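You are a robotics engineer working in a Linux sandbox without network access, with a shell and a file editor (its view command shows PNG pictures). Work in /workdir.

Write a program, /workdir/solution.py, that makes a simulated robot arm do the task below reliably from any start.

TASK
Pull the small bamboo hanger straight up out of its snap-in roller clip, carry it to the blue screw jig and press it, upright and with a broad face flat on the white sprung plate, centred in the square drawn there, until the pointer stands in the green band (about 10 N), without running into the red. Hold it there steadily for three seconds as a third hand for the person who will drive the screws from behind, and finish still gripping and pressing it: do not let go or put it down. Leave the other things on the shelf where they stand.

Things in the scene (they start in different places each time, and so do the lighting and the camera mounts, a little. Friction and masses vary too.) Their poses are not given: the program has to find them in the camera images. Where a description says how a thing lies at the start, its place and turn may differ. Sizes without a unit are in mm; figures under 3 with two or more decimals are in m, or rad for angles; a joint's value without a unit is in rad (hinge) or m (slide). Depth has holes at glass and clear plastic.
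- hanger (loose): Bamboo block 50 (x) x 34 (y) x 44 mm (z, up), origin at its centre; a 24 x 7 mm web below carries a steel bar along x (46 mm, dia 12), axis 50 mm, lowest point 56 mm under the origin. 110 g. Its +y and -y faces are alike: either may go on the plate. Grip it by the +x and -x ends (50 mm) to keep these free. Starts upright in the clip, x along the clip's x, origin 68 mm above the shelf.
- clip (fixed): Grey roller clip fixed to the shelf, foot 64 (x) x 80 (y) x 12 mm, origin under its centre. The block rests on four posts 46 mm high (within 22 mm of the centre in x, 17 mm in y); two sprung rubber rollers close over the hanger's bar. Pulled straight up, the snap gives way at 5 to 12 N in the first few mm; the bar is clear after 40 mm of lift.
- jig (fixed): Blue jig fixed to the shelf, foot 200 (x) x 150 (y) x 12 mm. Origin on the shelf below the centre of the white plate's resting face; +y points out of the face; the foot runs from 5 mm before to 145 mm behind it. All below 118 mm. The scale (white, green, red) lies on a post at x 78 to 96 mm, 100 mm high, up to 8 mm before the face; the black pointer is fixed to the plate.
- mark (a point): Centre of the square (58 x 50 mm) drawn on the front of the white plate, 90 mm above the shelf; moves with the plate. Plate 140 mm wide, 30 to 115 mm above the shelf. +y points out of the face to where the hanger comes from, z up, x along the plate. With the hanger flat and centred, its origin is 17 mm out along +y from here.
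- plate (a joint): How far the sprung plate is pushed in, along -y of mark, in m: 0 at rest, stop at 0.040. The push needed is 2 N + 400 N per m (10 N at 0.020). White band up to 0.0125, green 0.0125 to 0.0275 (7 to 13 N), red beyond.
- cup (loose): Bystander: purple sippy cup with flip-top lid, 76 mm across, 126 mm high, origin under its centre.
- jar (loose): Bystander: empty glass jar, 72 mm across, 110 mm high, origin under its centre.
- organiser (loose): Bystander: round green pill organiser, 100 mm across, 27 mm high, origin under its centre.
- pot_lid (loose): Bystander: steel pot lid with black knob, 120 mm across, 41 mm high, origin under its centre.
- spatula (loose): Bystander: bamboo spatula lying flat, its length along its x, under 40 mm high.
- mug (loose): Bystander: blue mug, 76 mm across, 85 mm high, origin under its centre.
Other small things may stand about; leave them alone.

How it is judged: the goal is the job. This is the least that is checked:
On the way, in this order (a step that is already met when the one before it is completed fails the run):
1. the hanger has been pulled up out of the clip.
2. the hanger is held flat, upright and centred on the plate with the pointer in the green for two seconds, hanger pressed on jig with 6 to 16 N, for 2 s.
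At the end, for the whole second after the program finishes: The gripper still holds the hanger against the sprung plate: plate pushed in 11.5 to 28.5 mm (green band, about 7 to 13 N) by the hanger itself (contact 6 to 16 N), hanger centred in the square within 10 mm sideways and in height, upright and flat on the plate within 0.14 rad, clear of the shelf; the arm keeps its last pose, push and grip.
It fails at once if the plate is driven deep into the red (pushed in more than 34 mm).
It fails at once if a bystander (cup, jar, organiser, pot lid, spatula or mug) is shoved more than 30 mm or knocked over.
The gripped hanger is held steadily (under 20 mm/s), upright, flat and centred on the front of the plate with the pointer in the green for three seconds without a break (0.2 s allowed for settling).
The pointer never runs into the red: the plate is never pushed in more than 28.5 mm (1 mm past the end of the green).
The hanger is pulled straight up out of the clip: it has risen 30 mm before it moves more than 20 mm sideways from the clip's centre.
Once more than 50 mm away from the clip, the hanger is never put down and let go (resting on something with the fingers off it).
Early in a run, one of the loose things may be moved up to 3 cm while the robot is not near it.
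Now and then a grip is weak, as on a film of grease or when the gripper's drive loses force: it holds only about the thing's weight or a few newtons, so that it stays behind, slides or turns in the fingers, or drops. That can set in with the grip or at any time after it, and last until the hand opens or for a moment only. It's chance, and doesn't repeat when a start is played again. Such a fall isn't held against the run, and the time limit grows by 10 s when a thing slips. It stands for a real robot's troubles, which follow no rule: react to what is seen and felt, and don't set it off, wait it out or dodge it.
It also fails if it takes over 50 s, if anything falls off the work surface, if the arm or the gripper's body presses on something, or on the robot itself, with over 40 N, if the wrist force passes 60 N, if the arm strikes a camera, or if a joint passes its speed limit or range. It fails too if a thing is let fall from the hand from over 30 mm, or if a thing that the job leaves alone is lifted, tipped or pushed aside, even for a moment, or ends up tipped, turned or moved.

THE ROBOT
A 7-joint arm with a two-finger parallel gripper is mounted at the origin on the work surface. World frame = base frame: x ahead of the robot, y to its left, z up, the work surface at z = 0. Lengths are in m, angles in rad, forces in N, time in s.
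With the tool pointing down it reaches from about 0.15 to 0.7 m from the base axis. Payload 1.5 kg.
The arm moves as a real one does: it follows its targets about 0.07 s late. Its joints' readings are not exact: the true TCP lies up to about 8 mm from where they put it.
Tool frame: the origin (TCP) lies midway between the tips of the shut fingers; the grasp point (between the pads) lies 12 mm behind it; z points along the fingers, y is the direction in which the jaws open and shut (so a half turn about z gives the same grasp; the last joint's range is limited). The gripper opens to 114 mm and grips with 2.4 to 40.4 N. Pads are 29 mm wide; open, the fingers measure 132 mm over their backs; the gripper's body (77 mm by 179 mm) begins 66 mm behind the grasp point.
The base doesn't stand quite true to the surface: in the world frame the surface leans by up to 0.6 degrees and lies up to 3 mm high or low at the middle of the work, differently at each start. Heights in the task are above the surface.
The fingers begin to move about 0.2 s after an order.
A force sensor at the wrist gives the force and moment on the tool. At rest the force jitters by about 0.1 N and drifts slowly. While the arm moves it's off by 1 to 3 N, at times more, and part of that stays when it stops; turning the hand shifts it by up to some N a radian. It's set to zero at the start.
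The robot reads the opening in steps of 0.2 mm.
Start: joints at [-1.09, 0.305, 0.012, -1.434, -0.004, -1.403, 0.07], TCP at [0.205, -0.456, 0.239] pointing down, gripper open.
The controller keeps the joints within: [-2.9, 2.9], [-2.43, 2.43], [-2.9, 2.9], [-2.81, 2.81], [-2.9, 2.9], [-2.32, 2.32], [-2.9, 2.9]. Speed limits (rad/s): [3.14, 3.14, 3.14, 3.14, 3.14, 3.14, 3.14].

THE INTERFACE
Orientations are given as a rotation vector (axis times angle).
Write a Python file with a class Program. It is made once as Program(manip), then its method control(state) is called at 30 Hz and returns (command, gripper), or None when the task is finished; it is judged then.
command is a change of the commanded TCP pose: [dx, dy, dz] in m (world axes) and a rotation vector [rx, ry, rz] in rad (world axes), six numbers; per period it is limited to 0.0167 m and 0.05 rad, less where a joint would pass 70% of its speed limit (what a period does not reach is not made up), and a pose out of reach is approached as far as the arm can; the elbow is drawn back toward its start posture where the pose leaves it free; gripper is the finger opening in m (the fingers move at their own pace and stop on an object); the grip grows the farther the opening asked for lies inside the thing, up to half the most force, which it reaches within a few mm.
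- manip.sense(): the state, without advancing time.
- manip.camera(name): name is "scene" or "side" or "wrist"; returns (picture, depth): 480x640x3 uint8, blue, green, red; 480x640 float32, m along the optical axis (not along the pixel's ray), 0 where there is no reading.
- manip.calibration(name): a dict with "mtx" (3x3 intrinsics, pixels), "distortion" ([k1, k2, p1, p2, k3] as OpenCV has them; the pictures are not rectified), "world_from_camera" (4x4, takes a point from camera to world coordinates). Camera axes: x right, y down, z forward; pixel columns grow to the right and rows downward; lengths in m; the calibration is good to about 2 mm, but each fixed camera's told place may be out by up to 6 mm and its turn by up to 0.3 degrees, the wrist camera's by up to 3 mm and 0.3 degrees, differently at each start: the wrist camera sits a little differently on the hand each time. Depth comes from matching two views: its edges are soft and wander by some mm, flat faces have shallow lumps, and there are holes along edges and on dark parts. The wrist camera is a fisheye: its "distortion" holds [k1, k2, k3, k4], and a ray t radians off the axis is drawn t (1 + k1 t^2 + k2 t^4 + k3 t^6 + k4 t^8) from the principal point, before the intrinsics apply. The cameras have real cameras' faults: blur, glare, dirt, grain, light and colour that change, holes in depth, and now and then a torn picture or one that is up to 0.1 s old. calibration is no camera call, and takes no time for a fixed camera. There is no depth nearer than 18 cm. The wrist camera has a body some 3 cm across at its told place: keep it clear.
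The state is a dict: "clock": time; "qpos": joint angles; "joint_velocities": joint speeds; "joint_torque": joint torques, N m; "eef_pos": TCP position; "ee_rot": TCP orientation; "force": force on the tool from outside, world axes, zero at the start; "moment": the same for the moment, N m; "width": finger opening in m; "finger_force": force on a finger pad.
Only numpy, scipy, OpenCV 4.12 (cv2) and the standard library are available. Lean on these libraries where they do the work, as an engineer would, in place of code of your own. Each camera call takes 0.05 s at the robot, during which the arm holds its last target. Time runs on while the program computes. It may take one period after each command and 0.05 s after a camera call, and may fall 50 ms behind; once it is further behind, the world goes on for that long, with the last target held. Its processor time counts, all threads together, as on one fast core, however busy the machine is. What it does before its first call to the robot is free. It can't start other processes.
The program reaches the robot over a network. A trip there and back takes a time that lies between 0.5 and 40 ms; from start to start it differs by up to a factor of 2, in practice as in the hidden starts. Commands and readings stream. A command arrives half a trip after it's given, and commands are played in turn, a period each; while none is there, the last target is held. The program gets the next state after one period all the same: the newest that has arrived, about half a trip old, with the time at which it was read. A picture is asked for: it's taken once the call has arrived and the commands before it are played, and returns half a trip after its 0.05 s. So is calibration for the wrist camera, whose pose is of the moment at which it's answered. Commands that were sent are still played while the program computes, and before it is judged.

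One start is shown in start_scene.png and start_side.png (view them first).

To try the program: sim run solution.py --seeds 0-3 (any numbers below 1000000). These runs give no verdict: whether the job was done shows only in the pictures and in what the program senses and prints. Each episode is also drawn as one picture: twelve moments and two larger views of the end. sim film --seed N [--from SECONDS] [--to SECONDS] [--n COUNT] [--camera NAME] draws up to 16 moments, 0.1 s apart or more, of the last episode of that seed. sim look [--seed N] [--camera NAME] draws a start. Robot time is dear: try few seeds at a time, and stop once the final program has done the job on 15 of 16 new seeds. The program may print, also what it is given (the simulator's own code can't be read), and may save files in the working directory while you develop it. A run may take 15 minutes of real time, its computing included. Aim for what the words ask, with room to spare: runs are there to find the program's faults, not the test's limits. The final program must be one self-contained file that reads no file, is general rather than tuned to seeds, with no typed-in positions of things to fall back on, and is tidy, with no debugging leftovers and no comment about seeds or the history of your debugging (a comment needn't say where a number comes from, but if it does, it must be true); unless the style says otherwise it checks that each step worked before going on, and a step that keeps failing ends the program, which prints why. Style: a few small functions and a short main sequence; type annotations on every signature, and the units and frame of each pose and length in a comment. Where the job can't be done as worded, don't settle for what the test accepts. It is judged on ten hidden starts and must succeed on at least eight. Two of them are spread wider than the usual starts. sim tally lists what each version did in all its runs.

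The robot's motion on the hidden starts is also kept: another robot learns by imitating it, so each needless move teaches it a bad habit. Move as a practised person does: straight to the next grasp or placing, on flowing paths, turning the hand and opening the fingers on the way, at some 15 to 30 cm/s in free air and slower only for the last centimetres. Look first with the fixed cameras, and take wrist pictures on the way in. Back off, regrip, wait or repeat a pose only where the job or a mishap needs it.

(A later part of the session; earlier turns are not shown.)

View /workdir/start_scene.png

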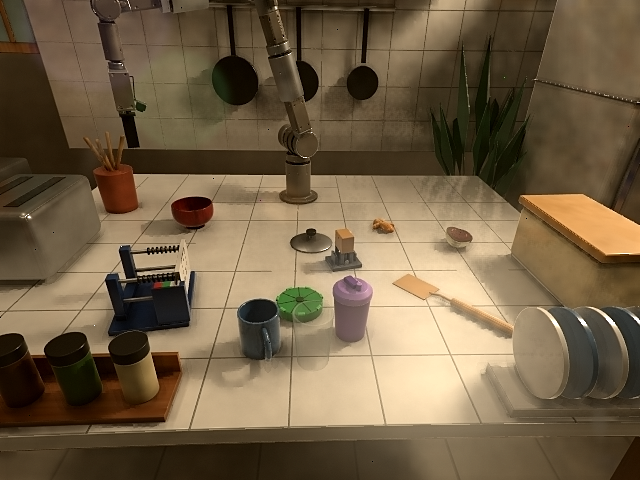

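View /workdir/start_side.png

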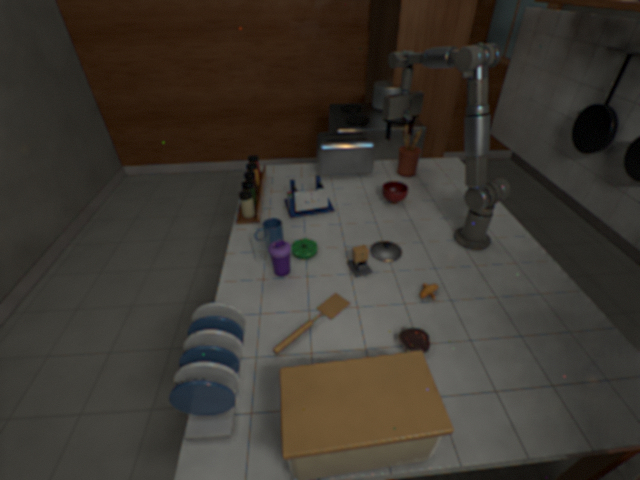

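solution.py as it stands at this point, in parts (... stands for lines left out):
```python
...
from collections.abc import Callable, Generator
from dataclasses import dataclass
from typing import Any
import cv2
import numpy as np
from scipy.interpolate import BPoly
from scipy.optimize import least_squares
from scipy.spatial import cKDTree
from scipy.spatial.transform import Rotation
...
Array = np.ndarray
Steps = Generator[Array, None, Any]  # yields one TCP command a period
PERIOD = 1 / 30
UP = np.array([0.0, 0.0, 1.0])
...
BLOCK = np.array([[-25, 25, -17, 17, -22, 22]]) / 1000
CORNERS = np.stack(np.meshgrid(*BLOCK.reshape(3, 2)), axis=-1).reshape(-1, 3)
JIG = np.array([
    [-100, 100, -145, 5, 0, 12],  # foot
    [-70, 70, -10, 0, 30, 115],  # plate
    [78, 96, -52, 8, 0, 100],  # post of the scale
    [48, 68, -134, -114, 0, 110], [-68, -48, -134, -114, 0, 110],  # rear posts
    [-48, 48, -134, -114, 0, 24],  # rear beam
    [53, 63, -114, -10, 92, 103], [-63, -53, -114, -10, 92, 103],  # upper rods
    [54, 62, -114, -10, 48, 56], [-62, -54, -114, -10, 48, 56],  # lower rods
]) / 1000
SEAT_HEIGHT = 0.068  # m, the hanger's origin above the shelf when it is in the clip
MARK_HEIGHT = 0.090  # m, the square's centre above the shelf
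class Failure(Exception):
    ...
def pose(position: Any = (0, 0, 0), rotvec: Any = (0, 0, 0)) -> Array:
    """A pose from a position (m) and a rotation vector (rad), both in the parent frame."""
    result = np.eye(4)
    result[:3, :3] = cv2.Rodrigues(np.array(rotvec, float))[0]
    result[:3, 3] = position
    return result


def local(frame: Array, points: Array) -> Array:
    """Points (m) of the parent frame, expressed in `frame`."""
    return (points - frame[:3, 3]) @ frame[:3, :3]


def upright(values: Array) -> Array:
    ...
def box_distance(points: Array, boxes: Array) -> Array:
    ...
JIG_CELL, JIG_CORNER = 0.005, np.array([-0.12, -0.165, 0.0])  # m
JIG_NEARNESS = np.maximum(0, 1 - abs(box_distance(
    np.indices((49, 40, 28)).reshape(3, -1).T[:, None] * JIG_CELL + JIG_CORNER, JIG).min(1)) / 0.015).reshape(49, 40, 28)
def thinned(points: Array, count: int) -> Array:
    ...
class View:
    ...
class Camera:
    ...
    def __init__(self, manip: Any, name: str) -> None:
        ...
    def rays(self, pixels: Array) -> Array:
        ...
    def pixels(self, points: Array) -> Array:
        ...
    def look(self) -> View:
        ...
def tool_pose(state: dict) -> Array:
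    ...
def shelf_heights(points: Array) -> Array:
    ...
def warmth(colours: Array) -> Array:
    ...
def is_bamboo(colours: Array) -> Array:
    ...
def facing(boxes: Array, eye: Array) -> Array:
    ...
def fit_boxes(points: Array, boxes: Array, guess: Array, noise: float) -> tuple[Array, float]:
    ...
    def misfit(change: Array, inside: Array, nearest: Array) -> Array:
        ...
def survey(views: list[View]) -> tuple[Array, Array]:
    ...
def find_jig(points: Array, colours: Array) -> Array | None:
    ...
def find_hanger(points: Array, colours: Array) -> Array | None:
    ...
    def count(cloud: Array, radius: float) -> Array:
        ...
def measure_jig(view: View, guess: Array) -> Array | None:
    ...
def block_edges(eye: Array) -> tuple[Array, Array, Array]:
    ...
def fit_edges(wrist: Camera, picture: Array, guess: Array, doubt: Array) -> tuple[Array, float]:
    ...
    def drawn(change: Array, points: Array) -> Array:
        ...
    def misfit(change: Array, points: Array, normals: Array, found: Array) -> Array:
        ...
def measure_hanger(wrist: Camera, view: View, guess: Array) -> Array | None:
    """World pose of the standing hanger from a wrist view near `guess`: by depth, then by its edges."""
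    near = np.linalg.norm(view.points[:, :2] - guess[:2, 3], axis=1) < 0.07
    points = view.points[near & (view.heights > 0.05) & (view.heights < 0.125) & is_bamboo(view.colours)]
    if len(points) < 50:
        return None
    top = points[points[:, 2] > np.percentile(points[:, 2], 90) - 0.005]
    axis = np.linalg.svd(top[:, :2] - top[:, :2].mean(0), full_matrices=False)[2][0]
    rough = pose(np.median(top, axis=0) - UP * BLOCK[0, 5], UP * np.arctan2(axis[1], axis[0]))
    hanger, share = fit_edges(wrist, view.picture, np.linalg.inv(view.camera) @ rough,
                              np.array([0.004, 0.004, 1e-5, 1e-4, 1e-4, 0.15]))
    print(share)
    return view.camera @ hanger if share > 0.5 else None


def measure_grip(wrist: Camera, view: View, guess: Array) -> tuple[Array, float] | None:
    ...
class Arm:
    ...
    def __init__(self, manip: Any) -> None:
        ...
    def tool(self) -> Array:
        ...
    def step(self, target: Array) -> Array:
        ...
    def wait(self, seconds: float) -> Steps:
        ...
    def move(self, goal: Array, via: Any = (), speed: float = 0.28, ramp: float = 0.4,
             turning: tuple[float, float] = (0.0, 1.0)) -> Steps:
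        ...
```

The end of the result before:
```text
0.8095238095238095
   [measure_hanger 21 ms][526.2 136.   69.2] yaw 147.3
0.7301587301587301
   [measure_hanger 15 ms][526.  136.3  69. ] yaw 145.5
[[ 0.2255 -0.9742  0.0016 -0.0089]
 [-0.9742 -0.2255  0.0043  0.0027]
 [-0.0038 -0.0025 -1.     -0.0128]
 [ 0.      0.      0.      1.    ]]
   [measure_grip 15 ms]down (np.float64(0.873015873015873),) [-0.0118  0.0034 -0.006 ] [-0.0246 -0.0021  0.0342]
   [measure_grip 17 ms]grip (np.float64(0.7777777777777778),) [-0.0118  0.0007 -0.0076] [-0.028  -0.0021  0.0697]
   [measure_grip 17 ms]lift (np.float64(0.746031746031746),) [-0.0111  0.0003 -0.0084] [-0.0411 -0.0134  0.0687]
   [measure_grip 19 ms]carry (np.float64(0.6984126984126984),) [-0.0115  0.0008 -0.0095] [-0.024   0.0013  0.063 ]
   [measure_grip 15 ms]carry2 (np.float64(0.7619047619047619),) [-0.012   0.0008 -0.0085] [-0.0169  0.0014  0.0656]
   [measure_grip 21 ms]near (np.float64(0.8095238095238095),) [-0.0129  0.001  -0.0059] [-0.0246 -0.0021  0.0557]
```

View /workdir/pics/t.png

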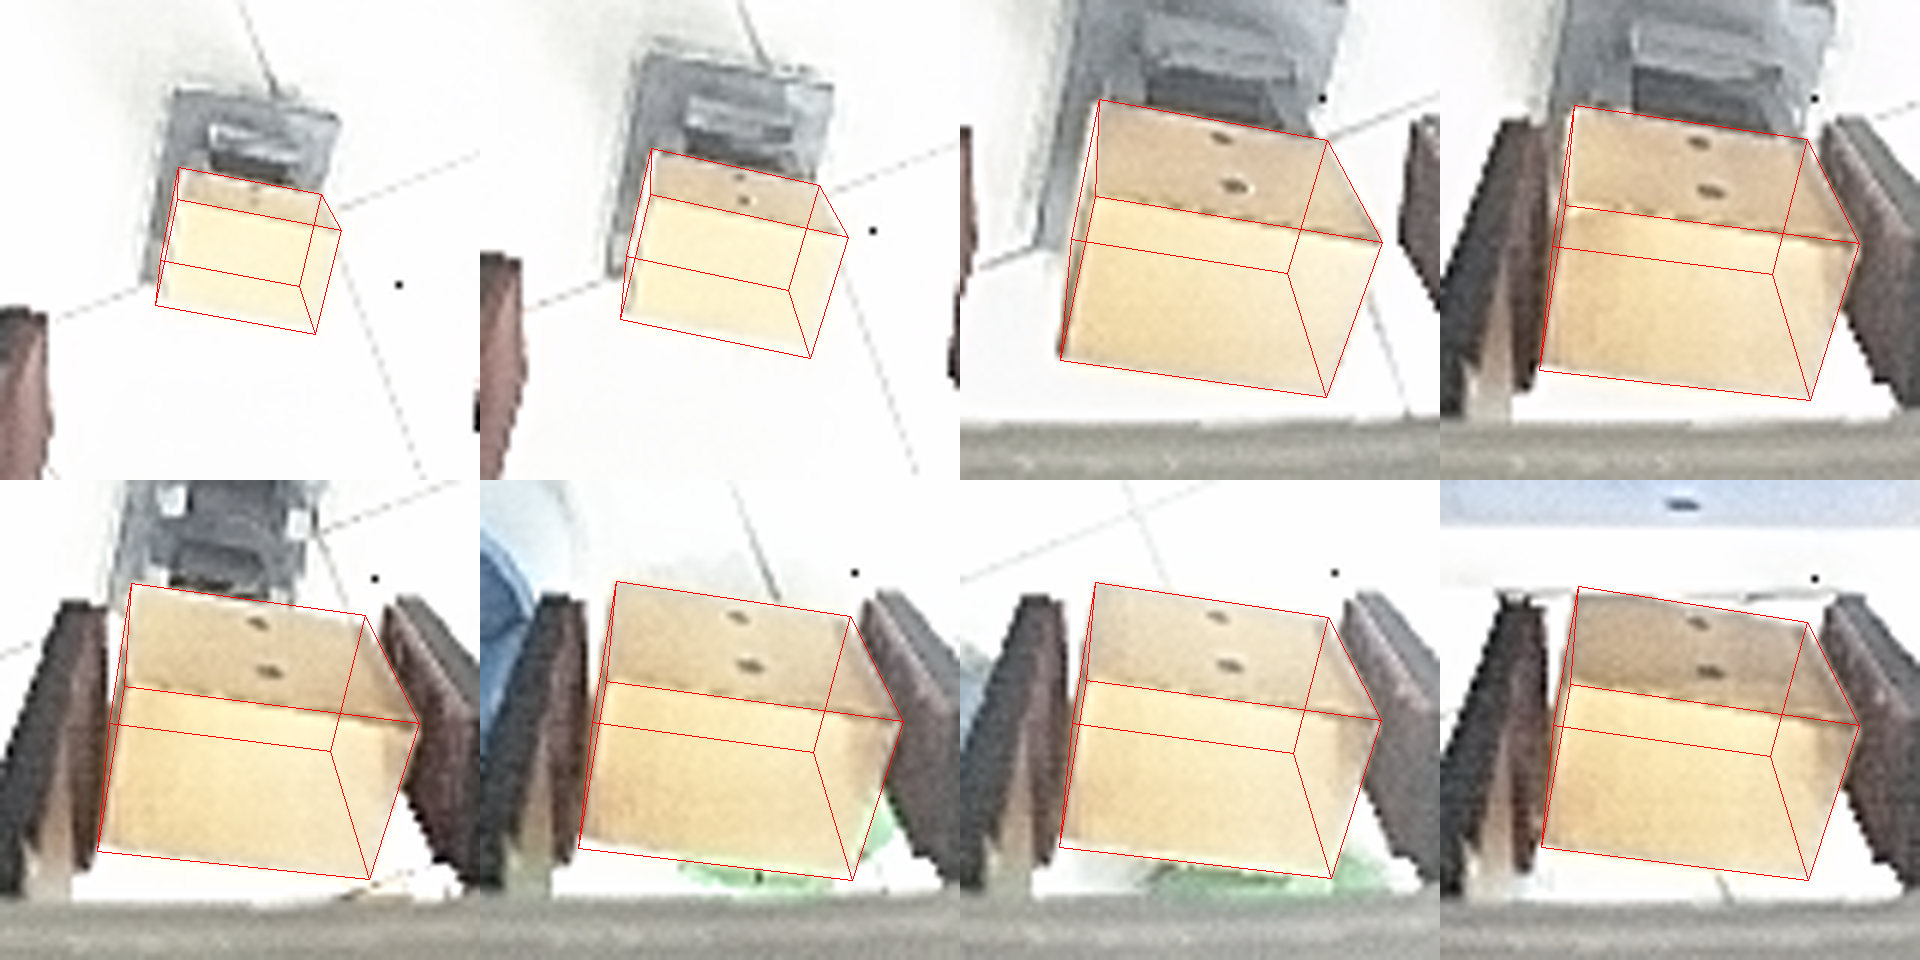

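```bash
cd /workdir; python3 - <<'E'
s=open('solution.py').read()
s=s.replace("    print(share)\n","")
a=s.index('    def move(')
s=s[:a]+'''    def move(self, goal: Array, via: Any = (), slow: tuple[float, float] = (0.0, 0.0),
             turning: tuple[float, float] = (0.0, 1.0), creep: float = CREEP) -> Steps:
        """Glide to a world pose on the Bezier curve with the control points `via` (m, world).

        The first and last `slow` m go at `creep` m/s; the hand turns over the share `turning` of the way.
        """
        start = self.target
        curve = BPoly(np.array([start[:3, 3], *via, goal[:3, 3]])[:, None], [0, 1])
        knots = np.linspace(0, 1, 100)
        along = np.r_[0, np.linalg.norm(np.diff(curve(knots), axis=0), axis=1).cumsum()] + 1e-9 * knots
        turn = Rotation.from_matrix(goal[:3, :3] @ start[:3, :3].T).as_rotvec()
        free = max(along[-1] - sum(slow), 1e-6)
        seconds = max(free / SPEED, np.linalg.norm(turn) / (TURN_SPEED * np.ptp(turning)), 0.15)
        counts = np.ceil(np.array([slow[0] / creep, seconds, slow[1] / creep]) / PERIOD).astype(int)
        strides = np.repeat(np.array([slow[0], free, slow[1]]) / np.maximum(counts, 1), counts)
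        strides = np.convolve(strides, np.hanning(round(RAMP / PERIOD) + 2)[1:-1])
        for done in strides.cumsum() / strides.sum():
            share = np.interp(done, turning, (0, 1))
            target = pose(rotvec=turn * share * share * (3 - 2 * share)) @ start
            target[:3, 3] = curve(np.interp(done * along[-1], along, knots))
            yield self.step(target)

    def settle(self) -> Steps:
        """Let the arm catch up with its target; from then on the target counts as where the arm reads."""
        yield from self.wait(0.13)

    def resync(self) -> None:
        self.target = self.tool


def shifted(frame: Array, offset: Array) -> Array:
    """A world pose moved by `offset` (m, world)."""
    return pose(offset) @ frame


def toward(hanger: Array, jig: Array) -> Array:
    """Of the hanger's two like poses, the one whose -y face looks the way that the plate is pushed."""
    return hanger if hanger[:3, 1] @ jig[:3, 1] > 0 else hanger @ pose(rotvec=UP * np.pi)


# ---------------------------------------------------------------- the job

class Program:
    """Runs the job one command at a time."""

    def __init__(self, manip: Any) -> None:
        self.scene, self.side, self.wrist = (Camera(manip, name) for name in ("scene", "side", "wrist"))
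        self.arm = Arm(manip)
        self.steps = self.job()

    def control(self, state: dict) -> tuple[Array, float] | None:
        self.arm.state = state
        try:
            return next(self.steps), self.arm.opening
        except StopIteration:
            return None
        except Failure as reason:
            print(f"Stopped: {reason}")
            return None

    def job(self) -> Steps:
        arm = self.arm
        things = survey([self.scene.look(), self.side.look()])
        jig, hanger = find_jig(*things), find_hanger(*things)
        note("coarse", jig=jig, hanger=hanger)
        hanger = toward(hanger, jig)
        hover = shifted(hanger @ GRASP, UP * 0.115)
        arm.opening = 0.08
        here = arm.target[:3, 3]
        yield from arm.move(hover, via=[np.r_[(0.25 * here + 0.75 * hover[:3, 3])[:2], here[2] + 0.02]])
        yield from arm.settle()
        view = self.wrist.look()
        hanger = toward(measure_hanger(self.wrist, view, hanger), jig)
        note("hanger", hanger=hanger)
        yield from arm.wait(PERIOD)
        arm.resync()
        grasp = hanger @ GRASP
        for command in arm.move(grasp, via=[grasp[:3, 3] + UP * 0.09, grasp[:3, 3] + UP * 0.05], slow=(0, 0.008), turning=(0, 0.6)):
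            if arm.target[2, 3] < grasp[2, 3] + 0.004:
                arm.opening = 0.03
            yield command
        jig = measure_jig(view, jig)
        note("jig", jig=jig)
        for _ in range(30):
            yield from arm.wait(PERIOD)
            if arm.state["finger_force"] > 10:
                break
        grip = np.linalg.inv(arm.tool) @ hanger
        note("gripped", grip=grip)
        gate = jig @ pose((0, 0.07, MARK_HEIGHT + 0.09)) @ GRASP
        here = arm.target[:3, 3]
        top = np.r_[here[:2], gate[2, 3] + 0.01]
        yield from arm.move(gate, via=[top, top, top + UP * 0.02, (top + gate[:3, 3]) / 2 + UP * 0.03], slow=(0.015, 0), turning=(0.2, 1), creep=0.06)
        yield from arm.settle()
        view = self.wrist.look()
        jig = measure_jig(view, jig)
        seen, share = measure_grip(self.wrist, view, grip)
        note("gate", jig=jig, seen=seen, share=share)
        yield from arm.wait(PERIOD)
        arm.resync()
        grip[1, 3] = seen[1, 3]
        touch = jig @ pose((0, 0.017, MARK_HEIGHT)) @ np.linalg.inv(grip)
        out = jig[:3, 1]
        goal = shifted(touch, -0.02 * out)
        rest = []
        for command in arm.move(goal, via=[touch[:3, 3] + 0.045 * out + 0.03 * UP, touch[:3, 3] + 0.045 * out, touch[:3, 3] + 0.03 * out], slow=(0, 0.035), turning=(0, 0.5)):
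            depth = (touch - arm.tool)[:3, 3] @ out
            if depth > -0.003:
                break
            rest.append(arm.state["force"] @ out)
            yield command
        zero = np.median(rest[-6:])
        note("touch", touch=touch, zero=zero, out=out)
        for k in range(150):
            error = (goal - arm.tool)[:3, 3]
            push = arm.state["force"] @ out - zero
            speed = 2.5 * error
            speed *= min(1, CREEP / np.linalg.norm(speed))
            if push > 12 or k > 50:
                speed *= 0
            if k == 60:
                self.wrist.look()
                note("held", push=push, error=error)
            yield arm.step(shifted(arm.target, speed * PERIOD))


def note(tag, **kw):
    pass
'''
s=s.replace('''UP = np''','''SPEED, CREEP = 0.28, 0.04  # m/s in free air, and for the last centimetres
TURN_SPEED = 0.8  # rad/s, mean
RAMP = 0.45  # s in which a speed builds or fades
UP = np''',1)
s=s.replace('''def local(''','''# The TCP in the hanger's frame: fingers down on its ends, set back so that its -y face stands proud of them.
GRASP = pose((0, 0.005, -0.012), UP * -np.pi / 2) @ pose(rotvec=(np.pi, 0, 0))


def local(''')
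open('solution.py','w').write(s)
E
cat > devtail.py <<'E'

# ---- development wrapper
import pickle as _pk, time as _t
_LOG={'states':[],'pics':[],'notes':[],'cal':{}}
def _fmt(v):
    if isinstance(v,np.ndarray) and v.shape==(4,4):
        return '%s r%s'%((v[:3,3]*1e3).round(1),np.degrees(Rotation.from_matrix(v[:3,:3]).as_euler('xyz')).round(1))
    return str(np.round(v,4)) if v is not None else 'None'
def note(tag,**kw):
    t=_LOG['states'][-1]['clock'] if _LOG['states'] else 0
    _LOG['notes'].append((t,tag,{k:np.copy(v) for k,v in kw.items()})); print('%.2f'%t,tag,*['%s=%s'%(k,_fmt(v)) for k,v in kw.items()])
class _M:
    def __init__(s,m): s.m=m
    def sense(s): return s.m.sense()
    def calibration(s,n):
        c=s.m.calibration(n);_LOG['cal'].setdefault(n,(c,s.m.sense()));return c
    def camera(s,n):
        a=s.m.camera(n);_LOG['pics'].append((n,a,s.m.sense()));return a
_P=Program
class Program(_P):
    def __init__(s,m): super().__init__(_M(m))
    def control(s,st):
        _LOG['states'].append(dict(st,cmd=s.arm.target[:3,3].copy(),opening=s.arm.opening))
        try: r=super().control(st)
        except Exception:
            import traceback;print(traceback.format_exc());r=None
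        if r is None:
            f='data/run_%d.pkl'%(_t.time()*10);_pk.dump(_LOG,open(f,'wb'));print(f)
        return r
E
cat solution.py devtail.py > dev.py; sim run dev.py --seeds 1-4
```

```text
seed 1: ran (14.62 s, 0.1 s of it while the program computed)
  peaks (forces smoothed over 0.04 s; joint_speed as a share of its limit): {'wrist_N': 9.63, 'joint_speed': 0.23}
  printed:
    0.01 coarse jig=[ 529.1 -225.4    0.8] r[0.  0.  2.2] hanger=[512.6 203.4  65.5] r[ 0.   0.  28.2]
    3.45 hanger hanger=[511.4 211.9  67.4] r[ 0.  -0.  32.4]
    4.59 jig jig=[ 529.9 -217.4   -1.8] r[0.  0.  2.6]
    4.83 gripped grip=[  8.6   1.9 -12.5] r[179.9  -0.2 -89.5]
    7.29 gate jig=[ 533.  -215.8   -2. ] r[0.  0.  2.8] seen=[ 5.9 -2.4 -6.4] r[179.8  -0.4 -88.2] share=0.8431
    8.22 touch touch=[ 529.3 -190.3   75.5] r[-1.798e+02  1.000e-01 -8.670e+01] zero=0.0892 out=[-0.0496  0.9988  0.    ]
    10.22 held push=9.2064 error=[-0.0003 -0.001   0.0004]
    data/run_17992170181.pkl
seed 2: ran (8.91 s, 0.1 s of it while the program computed)
  peaks (forces smoothed over 0.04 s; joint_speed as a share of its limit): {'wrist_N': 3.27, 'joint_speed': 0.34}
  printed:
    0.01 coarse jig=[ 4.244e+02 -2.488e+02  2.000e-01] r[  0.    0.  -17.2] hanger=[512.4 134.5  65.5] r[ 0.   0.  68.9]
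    3.22 hanger hanger=[501.3 137.4  65.6] r[ -0.   -0.  -26.1]
    7.39 jig jig=None
    7.59 gripped grip=[ 10.2   0.4 -12.6] r[179.7  -0.6 -89.5]
    Traceback (most recent call last):
      File "/workdir/dev.py", line 504, in control
        try: r=super().control(st)
               ~~~~~~~~~~~~~~~^^^^
      File "/workdir/dev.py", line 406, in control
        return next(self.steps), self.arm.opening
               ~~~~^^^^^^^^^^^^
      File "/workdir/dev.py", line 442, in job
        gate = jig @ pose((0, 0.07, MARK_HEIGHT + 0.09)) @ GRASP
               ~~~~^~~~~~~~~~~~~~~~~~~~~~~~~~~~~~~~~~~~~
    ValueError: matmul: Input operand 0 does not have enough dimensions (has 0, gufunc core with signature (n?,k),(k,m?)->(n?,m?) requires 1)
    
    data/run_17992170091.pkl
seed 3: ran (14.84 s, 0.1 s of it while the program computed)
  peaks (forces smoothed over 0.04 s; joint_speed as a share of its limit): {'wrist_N': 13.14, 'joint_speed': 0.3}
  printed:
    0.01 coarse jig=[ 6.112e+02 -1.241e+02  5.000e-01] r[ 0.   0.  -0.5] hanger=[483.1 241.8  66.7] r[0.  0.  7.3]
    3.55 hanger hanger=[477.9 246.9  64.4] r[-0.  -0.   7.5]
    4.72 jig jig=[ 610.1 -120.6   -6.6] r[0.  0.  1.6]
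    4.95 gripped grip=[  8.3  -0.1 -12.6] r[ 1.799e+02 -1.000e-01 -8.950e+01]
    7.28 gate jig=[ 609.3 -123.9   -4.8] r[0.  0.  1.6] seen=[ 9.5 -0.6 -3.4] r[-174.7    0.2  -90.7] share=0.7843
    8.46 touch touch=[608.  -98.6  72.6] r[-1.799e+02  1.000e-01 -8.790e+01] zero=3.2685 out=[-0.0281  0.9996  0.    ]
    10.46 held push=9.3434 error=[-0.0008 -0.0014  0.0004]
    data/run_17992170175.pkl
seed 4: ran (14.04 s, 0.12 s of it while the program computed)
  peaks (forces smoothed over 0.04 s; joint_speed as a share of its limit): {'wrist_N': 10.16, 'joint_speed': 0.43}
  printed:
    0.02 coarse jig=[495.7 -66.3  -0.6] r[ 0.   0.  -1.2] hanger=[530.8 166.9  67.2] r[  0.    0.  -29.1]
    3.42 hanger hanger=[530.1 171.3  66.7] r[ -0.    0.  -27.4]
    4.59 jig jig=[497.2 -62.2  -1. ] r[ 0.   0.  -0.4]
    4.86 gripped grip=[ 10.6  -2.1 -12.4] r[ 1.795e+02 -1.000e-01 -8.950e+01]
    6.69 gate jig=[497.6 -58.2  -1.4] r[0.  0.  0.2] seen=[ 7.2 -0.2 -6.3] r[-1.792e+02 -1.000e-01 -8.990e+01] share=0.9804
    7.64 touch touch=[497.2 -30.4  76.3] r[-179.9    0.5  -89.3] zero=0.3951 out=[-0.0034  1.      0.    ]
    9.64 held push=9.1877 error=[ 0.0001 -0.0003  0.0001]
    data/run_17992170180.pkl
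seed 1 drawn, picture: /workdir/pics/film_7_1.png
seed 2 drawn, picture: /workdir/pics/film_7_2.png
seed 3 drawn, picture: /workdir/pics/film_7_3.png
seed 4 drawn, picture: /workdir/pics/film_7_4.png
4 run
```

```bash
cd /workdir; cat > lg.py <<'E'
import pickle,sys,numpy as np
np.set_printoptions(precision=1,suppress=True,linewidth=200)
L=pickle.load(open(sys.argv[1],'rb'));a,b,k=map(float,sys.argv[2:5])
for l in L['states'][::int(k)]:
    if a<=l['clock']<=b: print('%.2f'%l['clock'],l['cmd']*1e3,(l['eef_pos']-l['cmd'])*1e3,l['force'],l['moment']*10,'%.0f %.1f %.1f'%(l['opening']*1e3,l['width']*1e3,l['finger_force']))
E
python3 lg.py data/run_17992170175.pkl 2.8 11 2
```

View /workdir/pics/film_7_3.png

```text
2.85 [448.8 160.8 199.9] [-13.1 -26.7   8.3] [ 0.6 -0.4 -0.5] [ 0.1  0.  -0.1] 80 80.0 0.0
2.92 [455.3 177.5 195.4] [-12.9 -26.8   8.8] [-0.3 -0.  -1.1] [ 0.2  0.  -0. ] 80 80.0 0.0
2.98 [461.8 194.1 190.3] [-12.8 -26.5   9.5] [ 0.  -0.1 -0.8] [ 0.1 -0.   0. ] 80 80.0 0.0
3.05 [468.2 210.3 184.9] [-12.4 -26.2  10.1] [-0.3 -0.8 -0.5] [ 0.   0.  -0.1] 80 80.0 0.0
3.12 [473.8 224.8 179.4] [-11.7 -23.9  10.2] [-0.8  0.2 -0.7] [ 0.1 -0.2  0.1] 80 80.0 0.0
3.18 [478.2 235.9 174.7] [-10.6 -18.8   9.3] [ 0.   0.3 -1. ] [ 0.3 -0.3  0. ] 80 80.0 0.0
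3.25 [480.9 242.8 171.6] [ -9.9 -11.4   7.4] [ 0.7 -0.  -1.4] [ 0.4 -0.4  0.1] 80 80.0 0.0
3.32 [482.1 246.  170.2] [-9.3 -3.7  5.4] [ 0.3  1.3 -0.9] [1.8 0.1 0. ] 80 80.0 0.0
3.38 [482.4 246.8 169.8] [-7.3 -1.5  4.2] [-0.2  0.3 -0.9] [ 0.6 -0.1  0. ] 80 80.0 0.0
3.45 [482.5 246.8 169.7] [-4.9 -3.1  3.9] [-0.5  0.5 -0.7] [ 0.5  0.  -0. ] 80 80.0 0.0
3.52 [482.5 246.8 169.7] [-3.  -5.9  4.2] [-0.4  0.4 -0.5] [ 0.4  0.2 -0. ] 80 80.0 0.0
3.65 [482.5 246.8 169.7] [-2.5 -5.5  4.4] [-0.1 -0.1 -0.6] [ 0.3  0.1 -0. ] 80 80.0 0.0
3.72 [480.  241.4 173.9] [-0.2  1.6  0.3] [-0.1 -0.  -0.6] [0.2 0.1 0. ] 80 80.0 0.0
3.78 [479.8 242.  172. ] [-0.3  1.9  1.9] [-0.1 -0.1 -0.3] [0.1 0.2 0.1] 80 80.0 0.0
3.85 [479.4 243.6 166.8] [0.2 1.2 5.9] [-0.3 -0.2 -0.4] [0.1 0.1 0. ] 80 80.0 0.0
3.92 [478.8 245.9 157.1] [ 1.4 -0.1 12.6] [0.3 0.2 1.1] [-0.1  0.  -0. ] 80 80.0 0.0
3.98 [478.2 248.3 143.2] [ 2.6 -0.4 18.2] [ 0.6 -1.   0.8] [-0.3 -0.2  0. ] 80 80.0 0.0
4.05 [477.7 250.1 126.5] [ 2.3  1.1 21.8] [-0.1 -0.3  0.6] [ 0.1  0.  -0. ] 80 80.0 0.0
4.12 [477.4 251.2 109. ] [ 1.5  3.2 23. ] [ 0.5 -0.3 -0.2] [ 0. -0.  0.] 80 80.0 0.0
4.18 [477.3 251.6  92.1] [ 0.3  5.2 22.2] [ 0.6  0.2 -1.4] [0.1 0.1 0. ] 80 80.0 0.0
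4.25 [477.2 251.8  77.4] [-0.4  6.4 19.6] [ 0.2 -0.2 -0.9] [0.1 0.2 0. ] 80 80.0 0.0
4.32 [477.2 251.9  66.3] [-0.4  6.1 15.2] [ 0.3  0.1 -1.1] [ 0.2  0.2 -0. ] 80 80.0 0.0
4.38 [477.2 251.9  59.1] [-0.4  5.1 10.1] [-0.4 -0.3 -1.3] [ 0.1  0.2 -0.1] 80 80.0 0.0
4.45 [477.2 251.9  55.3] [-0.1  4.2  5.7] [-0.4  0.  -0.9] [ 0.1  0.2 -0. ] 30 80.0 0.0
4.52 [477.2 251.9  53.6] [0.6 3.  2.8] [-0.2  0.2 -1.2] [-0.1  0.  -0.1] 30 80.0 0.0
4.58 [477.2 251.9  52.7] [0.7 2.5 1.6] [ 0.  -0.1 -0.5] [-0.1 -0.  -0. ] 30 80.0 0.0
4.65 [477.2 251.9  52.4] [0.2 2.9 0.9] [-0.1  0.2 -0.5] [0.1 0.2 0. ] 30 79.6 0.0
4.72 [477.2 251.9  52.4] [0.  3.1 0.5] [-0.   0.2 -0.6] [ 0.1  0.  -0. ] 30 74.7 0.0
4.78 [477.2 251.9  52.4] [-0.4  3.   0.2] [-0.  -0.1 -0.6] [0.  0.2 0. ] 30 67.7 0.0
4.85 [477.2 251.9  52.4] [-0.9  2.8 -0.1] [-0.1  0.3 -0.7] [0.  0.1 0. ] 30 60.3 0.0
4.92 [477.2 251.9  52.4] [-1.2  2.8 -0.5] [-0.   0.2 -0.6] [ 0. -0. -0.] 30 52.9 0.0
4.98 [477.2 251.9  52.4] [-0.6  3.3 -0.6] [ 0.  -0.   0.3] [-0.4 -0.3  0. ] 30 49.9 20.2
5.05 [477.2 251.9  52.6] [-0.6  3.3 -0.8] [0.2 0.  0.4] [-0.2 -0.2  0. ] 30 49.9 20.2
5.12 [477.2 251.9  53.4] [-0.8  3.2 -1.5] [ 0.4 -0.1 -0.7] [ 0.  -0.4  0. ] 30 49.9 20.2
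5.18 [477.2 251.9  55. ] [-1.6  3.2 -3. ] [-0.1 -0.2 -2.3] [-0.  -0.3 -0. ] 30 49.9 20.2
5.25 [477.2 251.9  57.6] [-1.8  3.2 -5.2] [ 1.1 -0.2 -5.8] [ 0.3 -2.3 -0.1] 30 49.9 20.2
5.32 [477.2 251.9  61.7] [-2.1  2.9 -8.2] [ 1.1 -0.1 -5.2] [ 1.  -2.1 -0.1] 30 49.9 20.2
5.38 [477.2 251.9  68.3] [ -2.8   3.  -12.5] [ 1.3 -0.  -5.4] [ 0.7 -1.7 -0.2] 30 49.9 20.2
5.45 [477.2 251.9  78.5] [ -3.6   3.5 -16.3] [ 0.4 -0.4 -3.1] [-0.3 -0.1 -0.3] 30 49.9 20.2
5.52 [477.2 251.9  92.6] [ -4.1   3.7 -19.7] [-0.6  0.2 -2.8] [0.4 0.4 0.1] 30 49.9 20.2
5.58 [477.3 251.7 109.5] [ -3.6   4.2 -22.9] [ 0.1 -0.  -2.7] [0.2 0.1 0. ] 30 49.9 20.2
5.65 [477.5 251.2 127.9] [ -3.    5.1 -24.5] [ 0.3  0.2 -1.5] [0.2 0.  0. ] 30 49.9 20.2
5.72 [478.4 249.2 146.4] [ -2.8   7.4 -24.5] [-0.1  1.1 -0.9] [ 0.5 -0.3  0. ] 30 49.9 20.2
5.78 [481.4 242.4 163.2] [ -5.4  13.7 -22.5] [-0.1 -0.5 -1.7] [0.2 0.1 0. ] 30 49.9 20.2
5.85 [487.4 228.7 174. ] [-10.9  26.6 -15.7] [-2.   3.1 -0.8] [ 3.4  1.8 -0. ] 30 49.9 20.2
5.92 [494.6 212.4 179.3] [-12.3  32.5  -7.9] [-1.9  2.6 -0.3] [2.1 0.7 0. ] 30 49.9 20.2
5.98 [502.  195.6 182.2] [-11.7  31.3  -4. ] [-0.4  0.4 -0.7] [0.1 0.  0. ] 30 49.9 20.2
6.05 [509.4 178.6 183.7] [-11.6  30.1  -2.6] [-0.4 -0.4 -1. ] [0.1 0.1 0. ] 30 49.9 10.0
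6.12 [516.9 161.6 184.5] [-11.4  29.1  -0.6] [ 0.2 -0.4 -1.1] [ 0.4  0.4 -0. ] 30 49.9 20.2
6.18 [524.4 144.6 184.6] [-11.   28.2   1.6] [ 0.4 -0.8 -1.1] [0. 0. 0.] 30 49.9 20.2
6.25 [531.9 127.5 184.2] [-10.7  27.7   2.8] [-0.5  0.7 -1.3] [ 0.1  0.1 -0. ] 30 49.9 20.2
6.32 [539.4 110.5 183.5] [-10.6  27.4   3.4] [-0.6  0.2 -1.9] [-0.1  0.1 -0. ] 30 49.9 20.2
6.38 [546.9  93.5 182.4] [-10.6  27.6   3.9] [ 0.1  0.5 -1.9] [ 0.1  0.1 -0. ] 30 49.9 20.2
6.45 [554.4  76.5 181. ] [-10.5  27.8   4.3] [ 0.2 -0.3 -1.7] [ 0.2  0.2 -0.1] 30 49.9 20.2
6.52 [561.8  59.6 179.3] [-10.4  28.    4.7] [-0.7 -0.2 -2. ] [0.2 0.1 0. ] 30 49.9 20.2
6.58 [569.3  42.6 177.2] [-10.3  28.3   5.1] [-0.3  0.4 -1.1] [0.2 0.2 0. ] 30 49.9 20.2
6.65 [576.7  25.7 174.9] [-10.1  28.5   5.5] [ 0.2  0.9 -2.1] [0.1 0.2 0. ] 30 49.9 20.2
6.72 [584.1   8.8 172.3] [-10.   28.8   5.9] [-0.1  0.4 -1.8] [ 0.2  0.2 -0. ] 30 49.9 20.2
6.78 [591.4  -7.7 169.3] [-9.7 28.9  6.2] [ 0.7  0.3 -2.1] [ 0.1  0.1 -0.1] 30 49.9 20.2
6.85 [598.  -22.6 166.4] [-8.7 27.6  6.2] [-0.1  0.1 -2.2] [ 0.2  0.  -0. ] 30 49.9 20.2
6.92 [603.1 -34.2 164. ] [-6.6 23.2  5.6] [ 1.3 -0.2 -1.7] [ 0.2 -0.4 -0. ] 30 49.9 20.2
6.98 [606.3 -41.4 162.4] [-4.6 15.1  4.6] [ 0.7 -1.1 -2. ] [-1.4 -0.3  0. ] 30 49.9 20.2
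7.05 [607.7 -44.7 161.6] [-2.8  7.7  3.2] [ 0.8 -1.2 -1.8] [-1.1 -0.3  0. ] 30 49.9 20.2
7.12 [608.1 -45.6 161.4] [-1.6  3.4  1.9] [ 0.4 -1.  -2.1] [-1.  -0.  -0.1] 30 49.9 20.2
7.18 [608.1 -45.6 161.4] [-0.8  4.   1.1] [-0.1 -1.1 -1.9] [-0.8  0.1  0. ] 30 49.9 20.2
7.25 [608.1 -45.6 161.4] [-0.5  6.7  0.7] [ 0.2 -0.9 -1.8] [-0.8  0.2 -0. ] 30 49.9 20.2
7.39 [608.1 -45.6 161.4] [-0.5  6.3  0.4] [-0.1 -0.  -1.8] [ 0.2 -0.   0. ] 30 49.9 20.2
7.46 [607.6 -39.4 161.5] [-0.2 -1.8  0.1] [-0.3 -0.  -1.8] [0.2 0.2 0.1] 30 49.9 20.2
7.53 [607.6 -39.8 159.6] [-0.2 -2.2  1.8] [ 0.1 -0.2 -1.8] [ 0.   0.1 -0. ] 30 49.9 20.2
7.59 [607.5 -41.1 154.3] [ 0.1 -0.8  6.5] [-0.1 -0.2 -1.3] [0.1 0.1 0. ] 30 49.9 20.2
7.66 [607.3 -43.3 144.5] [ 1.7  1.3 13. ] [-0.3 -0.5 -0.3] [0. 0. 0.] 30 49.9 20.2
7.72 [607.2 -46.3 130.6] [ 3.6  4.2 17.9] [ 0.1  0.6 -0.6] [ 1.4 -0.  -0. ] 30 49.9 20.2
7.79 [607.  -49.9 114.2] [ 3.7  4.2 21.1] [-0.5 -0.7 -0.6] [ 0.4  0.1 -0. ] 30 49.9 20.2
7.86 [606.9 -54.6  97.5] [ 2.4  4.9 21.7] [-0.5 -0.9 -1.1] [0.2 0.2 0. ] 30 49.9 20.2
7.92 [607.  -62.3  83.6] [ 1.   8.5 18.4] [-0.8  0.3 -1.1] [0.5 0.4 0. ] 30 49.9 20.2
7.99 [607.3 -73.   76.4] [ 0.5 13.5 10.2] [-0.6  0.8 -2.7] [ 1.1 -0.   0.1] 30 49.9 20.2
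8.06 [607.5 -81.9  74.1] [ 0.1 12.7  2.9] [ 0.3  0.5 -3.3] [0.8 0.  0. ] 30 49.9 20.2
8.12 [607.7 -87.4  73.4] [0.2 6.  0.1] [ 0.2 -0.6 -1.5] [0.1 0.1 0. ] 30 49.9 20.2
8.19 [607.8 -90.7  73.2] [-0.  -1.6 -1. ] [ 1.1 -0.1 -1.4] [ 2.9 -1.9  0.4] 30 49.9 20.2
8.26 [607.8 -93.4  73. ] [-1.5 -0.1 -1.3] [-0.2  3.4 -1.4] [ 5.8 -0.4  0. ] 30 49.9 20.2
8.32 [607.9 -95.9  72.9] [-1.7  4.5 -1.2] [ 0.1  5.1 -1.1] [ 7.6 -0.   0. ] 30 49.9 20.2
8.39 [608.  -98.5  72.8] [-1.7  4.8 -1.1] [-0.8  3.2 -1.1] [ 6.6  1.1 -0.3] 30 49.9 20.2
8.46 [ 608.  -101.1   72.7] [-1.7  4.8 -1.1] [-1.2  4.4 -1.2] [ 7.9  2.1 -0.5] 30 49.9 20.2
8.53 [ 608.3 -105.1   72.8] [-1.7  6.5 -1.3] [-1.2  5.4 -1.5] [ 9.7  2.5 -0.7] 30 49.9 20.2
8.59 [ 608.6 -107.7   73. ] [-1.8  7.  -1.4] [-1.5  6.2 -1.2] [10.9  2.9 -0.8] 30 49.9 20.2
8.66 [ 608.8 -110.4   73.1] [-1.8  8.  -1.6] [-1.7  7.2 -1.2] [12.1  3.1 -0.9] 30 49.9 20.2
8.72 [ 609.1 -113.    73.3] [-1.9  9.  -1.7] [-1.8  7.7 -1.3] [13.3  3.5 -1.1] 30 49.9 20.2
8.79 [ 609.3 -115.4   73.5] [-2.   9.8 -1.9] [-2.2  8.3 -1.1] [14.4  3.8 -1.2] 30 49.9 20.2
8.86 [ 609.5 -117.5   73.7] [-2.  10.4 -2.1] [-2.3  8.7 -1.3] [15.5  4.1 -1.3] 30 49.9 20.2
8.93 [ 609.7 -119.4   73.8] [-2.1 11.  -2.2] [-2.4  9.1 -1.2] [16.3  4.4 -1.4] 30 49.9 20.2
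8.99 [ 609.8 -121.    74. ] [-2.2 11.6 -2.4] [-2.3  9.7 -1.2] [17.2  4.6 -1.5] 30 49.9 20.2
9.06 [ 610.  -122.5   74.2] [-2.2 12.1 -2.5] [-2.7 10.3 -1.4] [17.9  4.8 -1.6] 30 49.9 20.2
9.12 [ 610.1 -123.8   74.3] [-2.3 12.6 -2.7] [-2.7 10.3 -1.5] [18.4  5.  -1.8] 30 49.9 20.2
9.19 [ 610.2 -125.    74.5] [-2.4 13.  -2.8] [-3.  10.7 -1.4] [19.   5.3 -1.8] 30 49.9 20.2
9.26 [ 610.3 -126.1   74.7] [-2.5 13.4 -3. ] [-3.3 11.  -1.4] [19.5  5.4 -2. ] 30 49.9 20.2
9.32 [ 610.4 -127.1   74.8] [-2.5 13.8 -3.1] [-3.4 11.1 -1.6] [20.   5.6 -1.9] 30 49.9 20.2
9.39 [ 610.5 -127.9   75. ] [-2.6 14.1 -3.2] [-3.5 11.4 -1.9] [20.4  5.7 -2. ] 30 49.9 20.2
9.46 [ 610.7 -128.7   75.1] [-2.7 14.4 -3.3] [-3.6 11.6 -1.8] [20.8  5.9 -2.1] 30 49.9 20.2
9.53 [ 610.7 -129.4   75.3] [-2.8 14.7 -3.5] [-3.5 11.7 -1.8] [21.1  5.9 -2.1] 30 49.9 20.2
9.59 [ 610.8 -130.    75.4] [-2.8 14.9 -3.6] [-3.6 11.8 -1.9] [21.3  6.  -2.2] 30 49.9 20.2
9.66 [ 610.9 -130.6   75.5] [-2.9 15.2 -3.7] [-3.6 12.1 -2.1] [21.6  6.1 -2.2] 30 49.9 20.2
9.72 [ 611.  -131.1   75.7] [-3.  15.4 -3.8] [-3.6 12.2 -2.2] [21.8  6.2 -2.2] 30 49.9 20.2
9.79 [ 611.1 -131.6   75.8] [-3.1 15.6 -3.9] [-3.7 12.4 -2.3] [22.1  6.3 -2.3] 30 49.9 20.2
9.86 [ 611.2 -132.    75.9] [-2.2 15.7 -3.8] [-2.5 12.2 -2.5] [22.2  4.4 -2.2] 30 49.9 20.2
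9.93 [ 611.1 -132.4   76. ] [-1.8 16.1 -3.8] [-2.5 12.5 -2.7] [22.5  4.3 -2.1] 30 49.9 20.2
9.99 [ 610.9 -132.8   76.1] [-1.6 16.3 -3.8] [-2.5 12.5 -3.1] [22.7  4.2 -2.1] 30 49.9 20.2
10.06 [ 610.8 -133.1   76.1] [-1.5 16.5 -3.9] [-2.4 12.7 -2.8] [22.8  4.1 -2.1] 30 49.9 20.2
10.12 [ 610.7 -133.5   76.2] [-1.4 16.6 -3.9] [-2.2 12.8 -2.7] [22.8  3.9 -2.2] 30 49.9 20.2
10.19 [ 610.6 -133.6   76.2] [-1.3 16.5 -4. ] [-2.1 12.8 -2.6] [22.9  3.8 -2.1] 30 49.9 20.2
10.26 [ 610.6 -133.6   76.2] [-1.3 16.4 -4. ] [-2.1 12.5 -2.5] [22.9  3.7 -2.1] 30 49.9 20.2
10.32 [ 610.6 -133.6   76.2] [-1.3 16.4 -4. ] [-2.2 12.7 -2.6] [22.8  3.7 -2.1] 30 49.9 20.2
10.39 [ 610.6 -133.6   76.2] [-1.3 16.4 -4. ] [-2.2 12.6 -2.5] [22.8  3.8 -2.1] 30 49.9 20.2
10.46 [ 610.6 -133.6   76.2] [-1.3 16.4 -4. ] [-2.2 12.6 -2.4] [22.8  3.8 -2.2] 30 49.9 20.2
10.59 [ 610.6 -133.6   76.2] [-1.3 16.4 -4. ] [-2.2 12.7 -2.5] [22.8  3.8 -2.2] 30 49.9 20.2
10.66 [ 610.6 -133.6   76.2] [-1.3 16.4 -4. ] [-2.2 12.5 -2.3] [22.7  3.8 -2.1] 30 49.9 20.2
10.72 [ 610.6 -133.6   76.2] [-1.3 16.4 -4. ] [-2.1 12.6 -2.5] [22.7  3.9 -2.1] 30 49.9 20.2
10.79 [ 610.6 -133.6   76.2] [-1.3 16.4 -4. ] [-2.3 12.7 -2.4] [22.7  4.  -2.2] 30 49.9 20.2
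10.86 [ 610.6 -133.6   76.2] [-1.3 16.4 -4. ] [-2.2 12.6 -2.4] [22.7  3.8 -2.2] 30 49.9 20.2
10.93 [ 610.6 -133.6   76.2] [-1.3 16.4 -4. ] [-2.3 12.6 -2.3] [22.6  3.9 -2.2] 30 49.9 20.2
10.99 [ 610.6 -133.6   76.2] [-1.3 16.4 -4. ] [-2.3 12.6 -2.3] [22.6  4.  -2.2] 30 49.9 20.2
```

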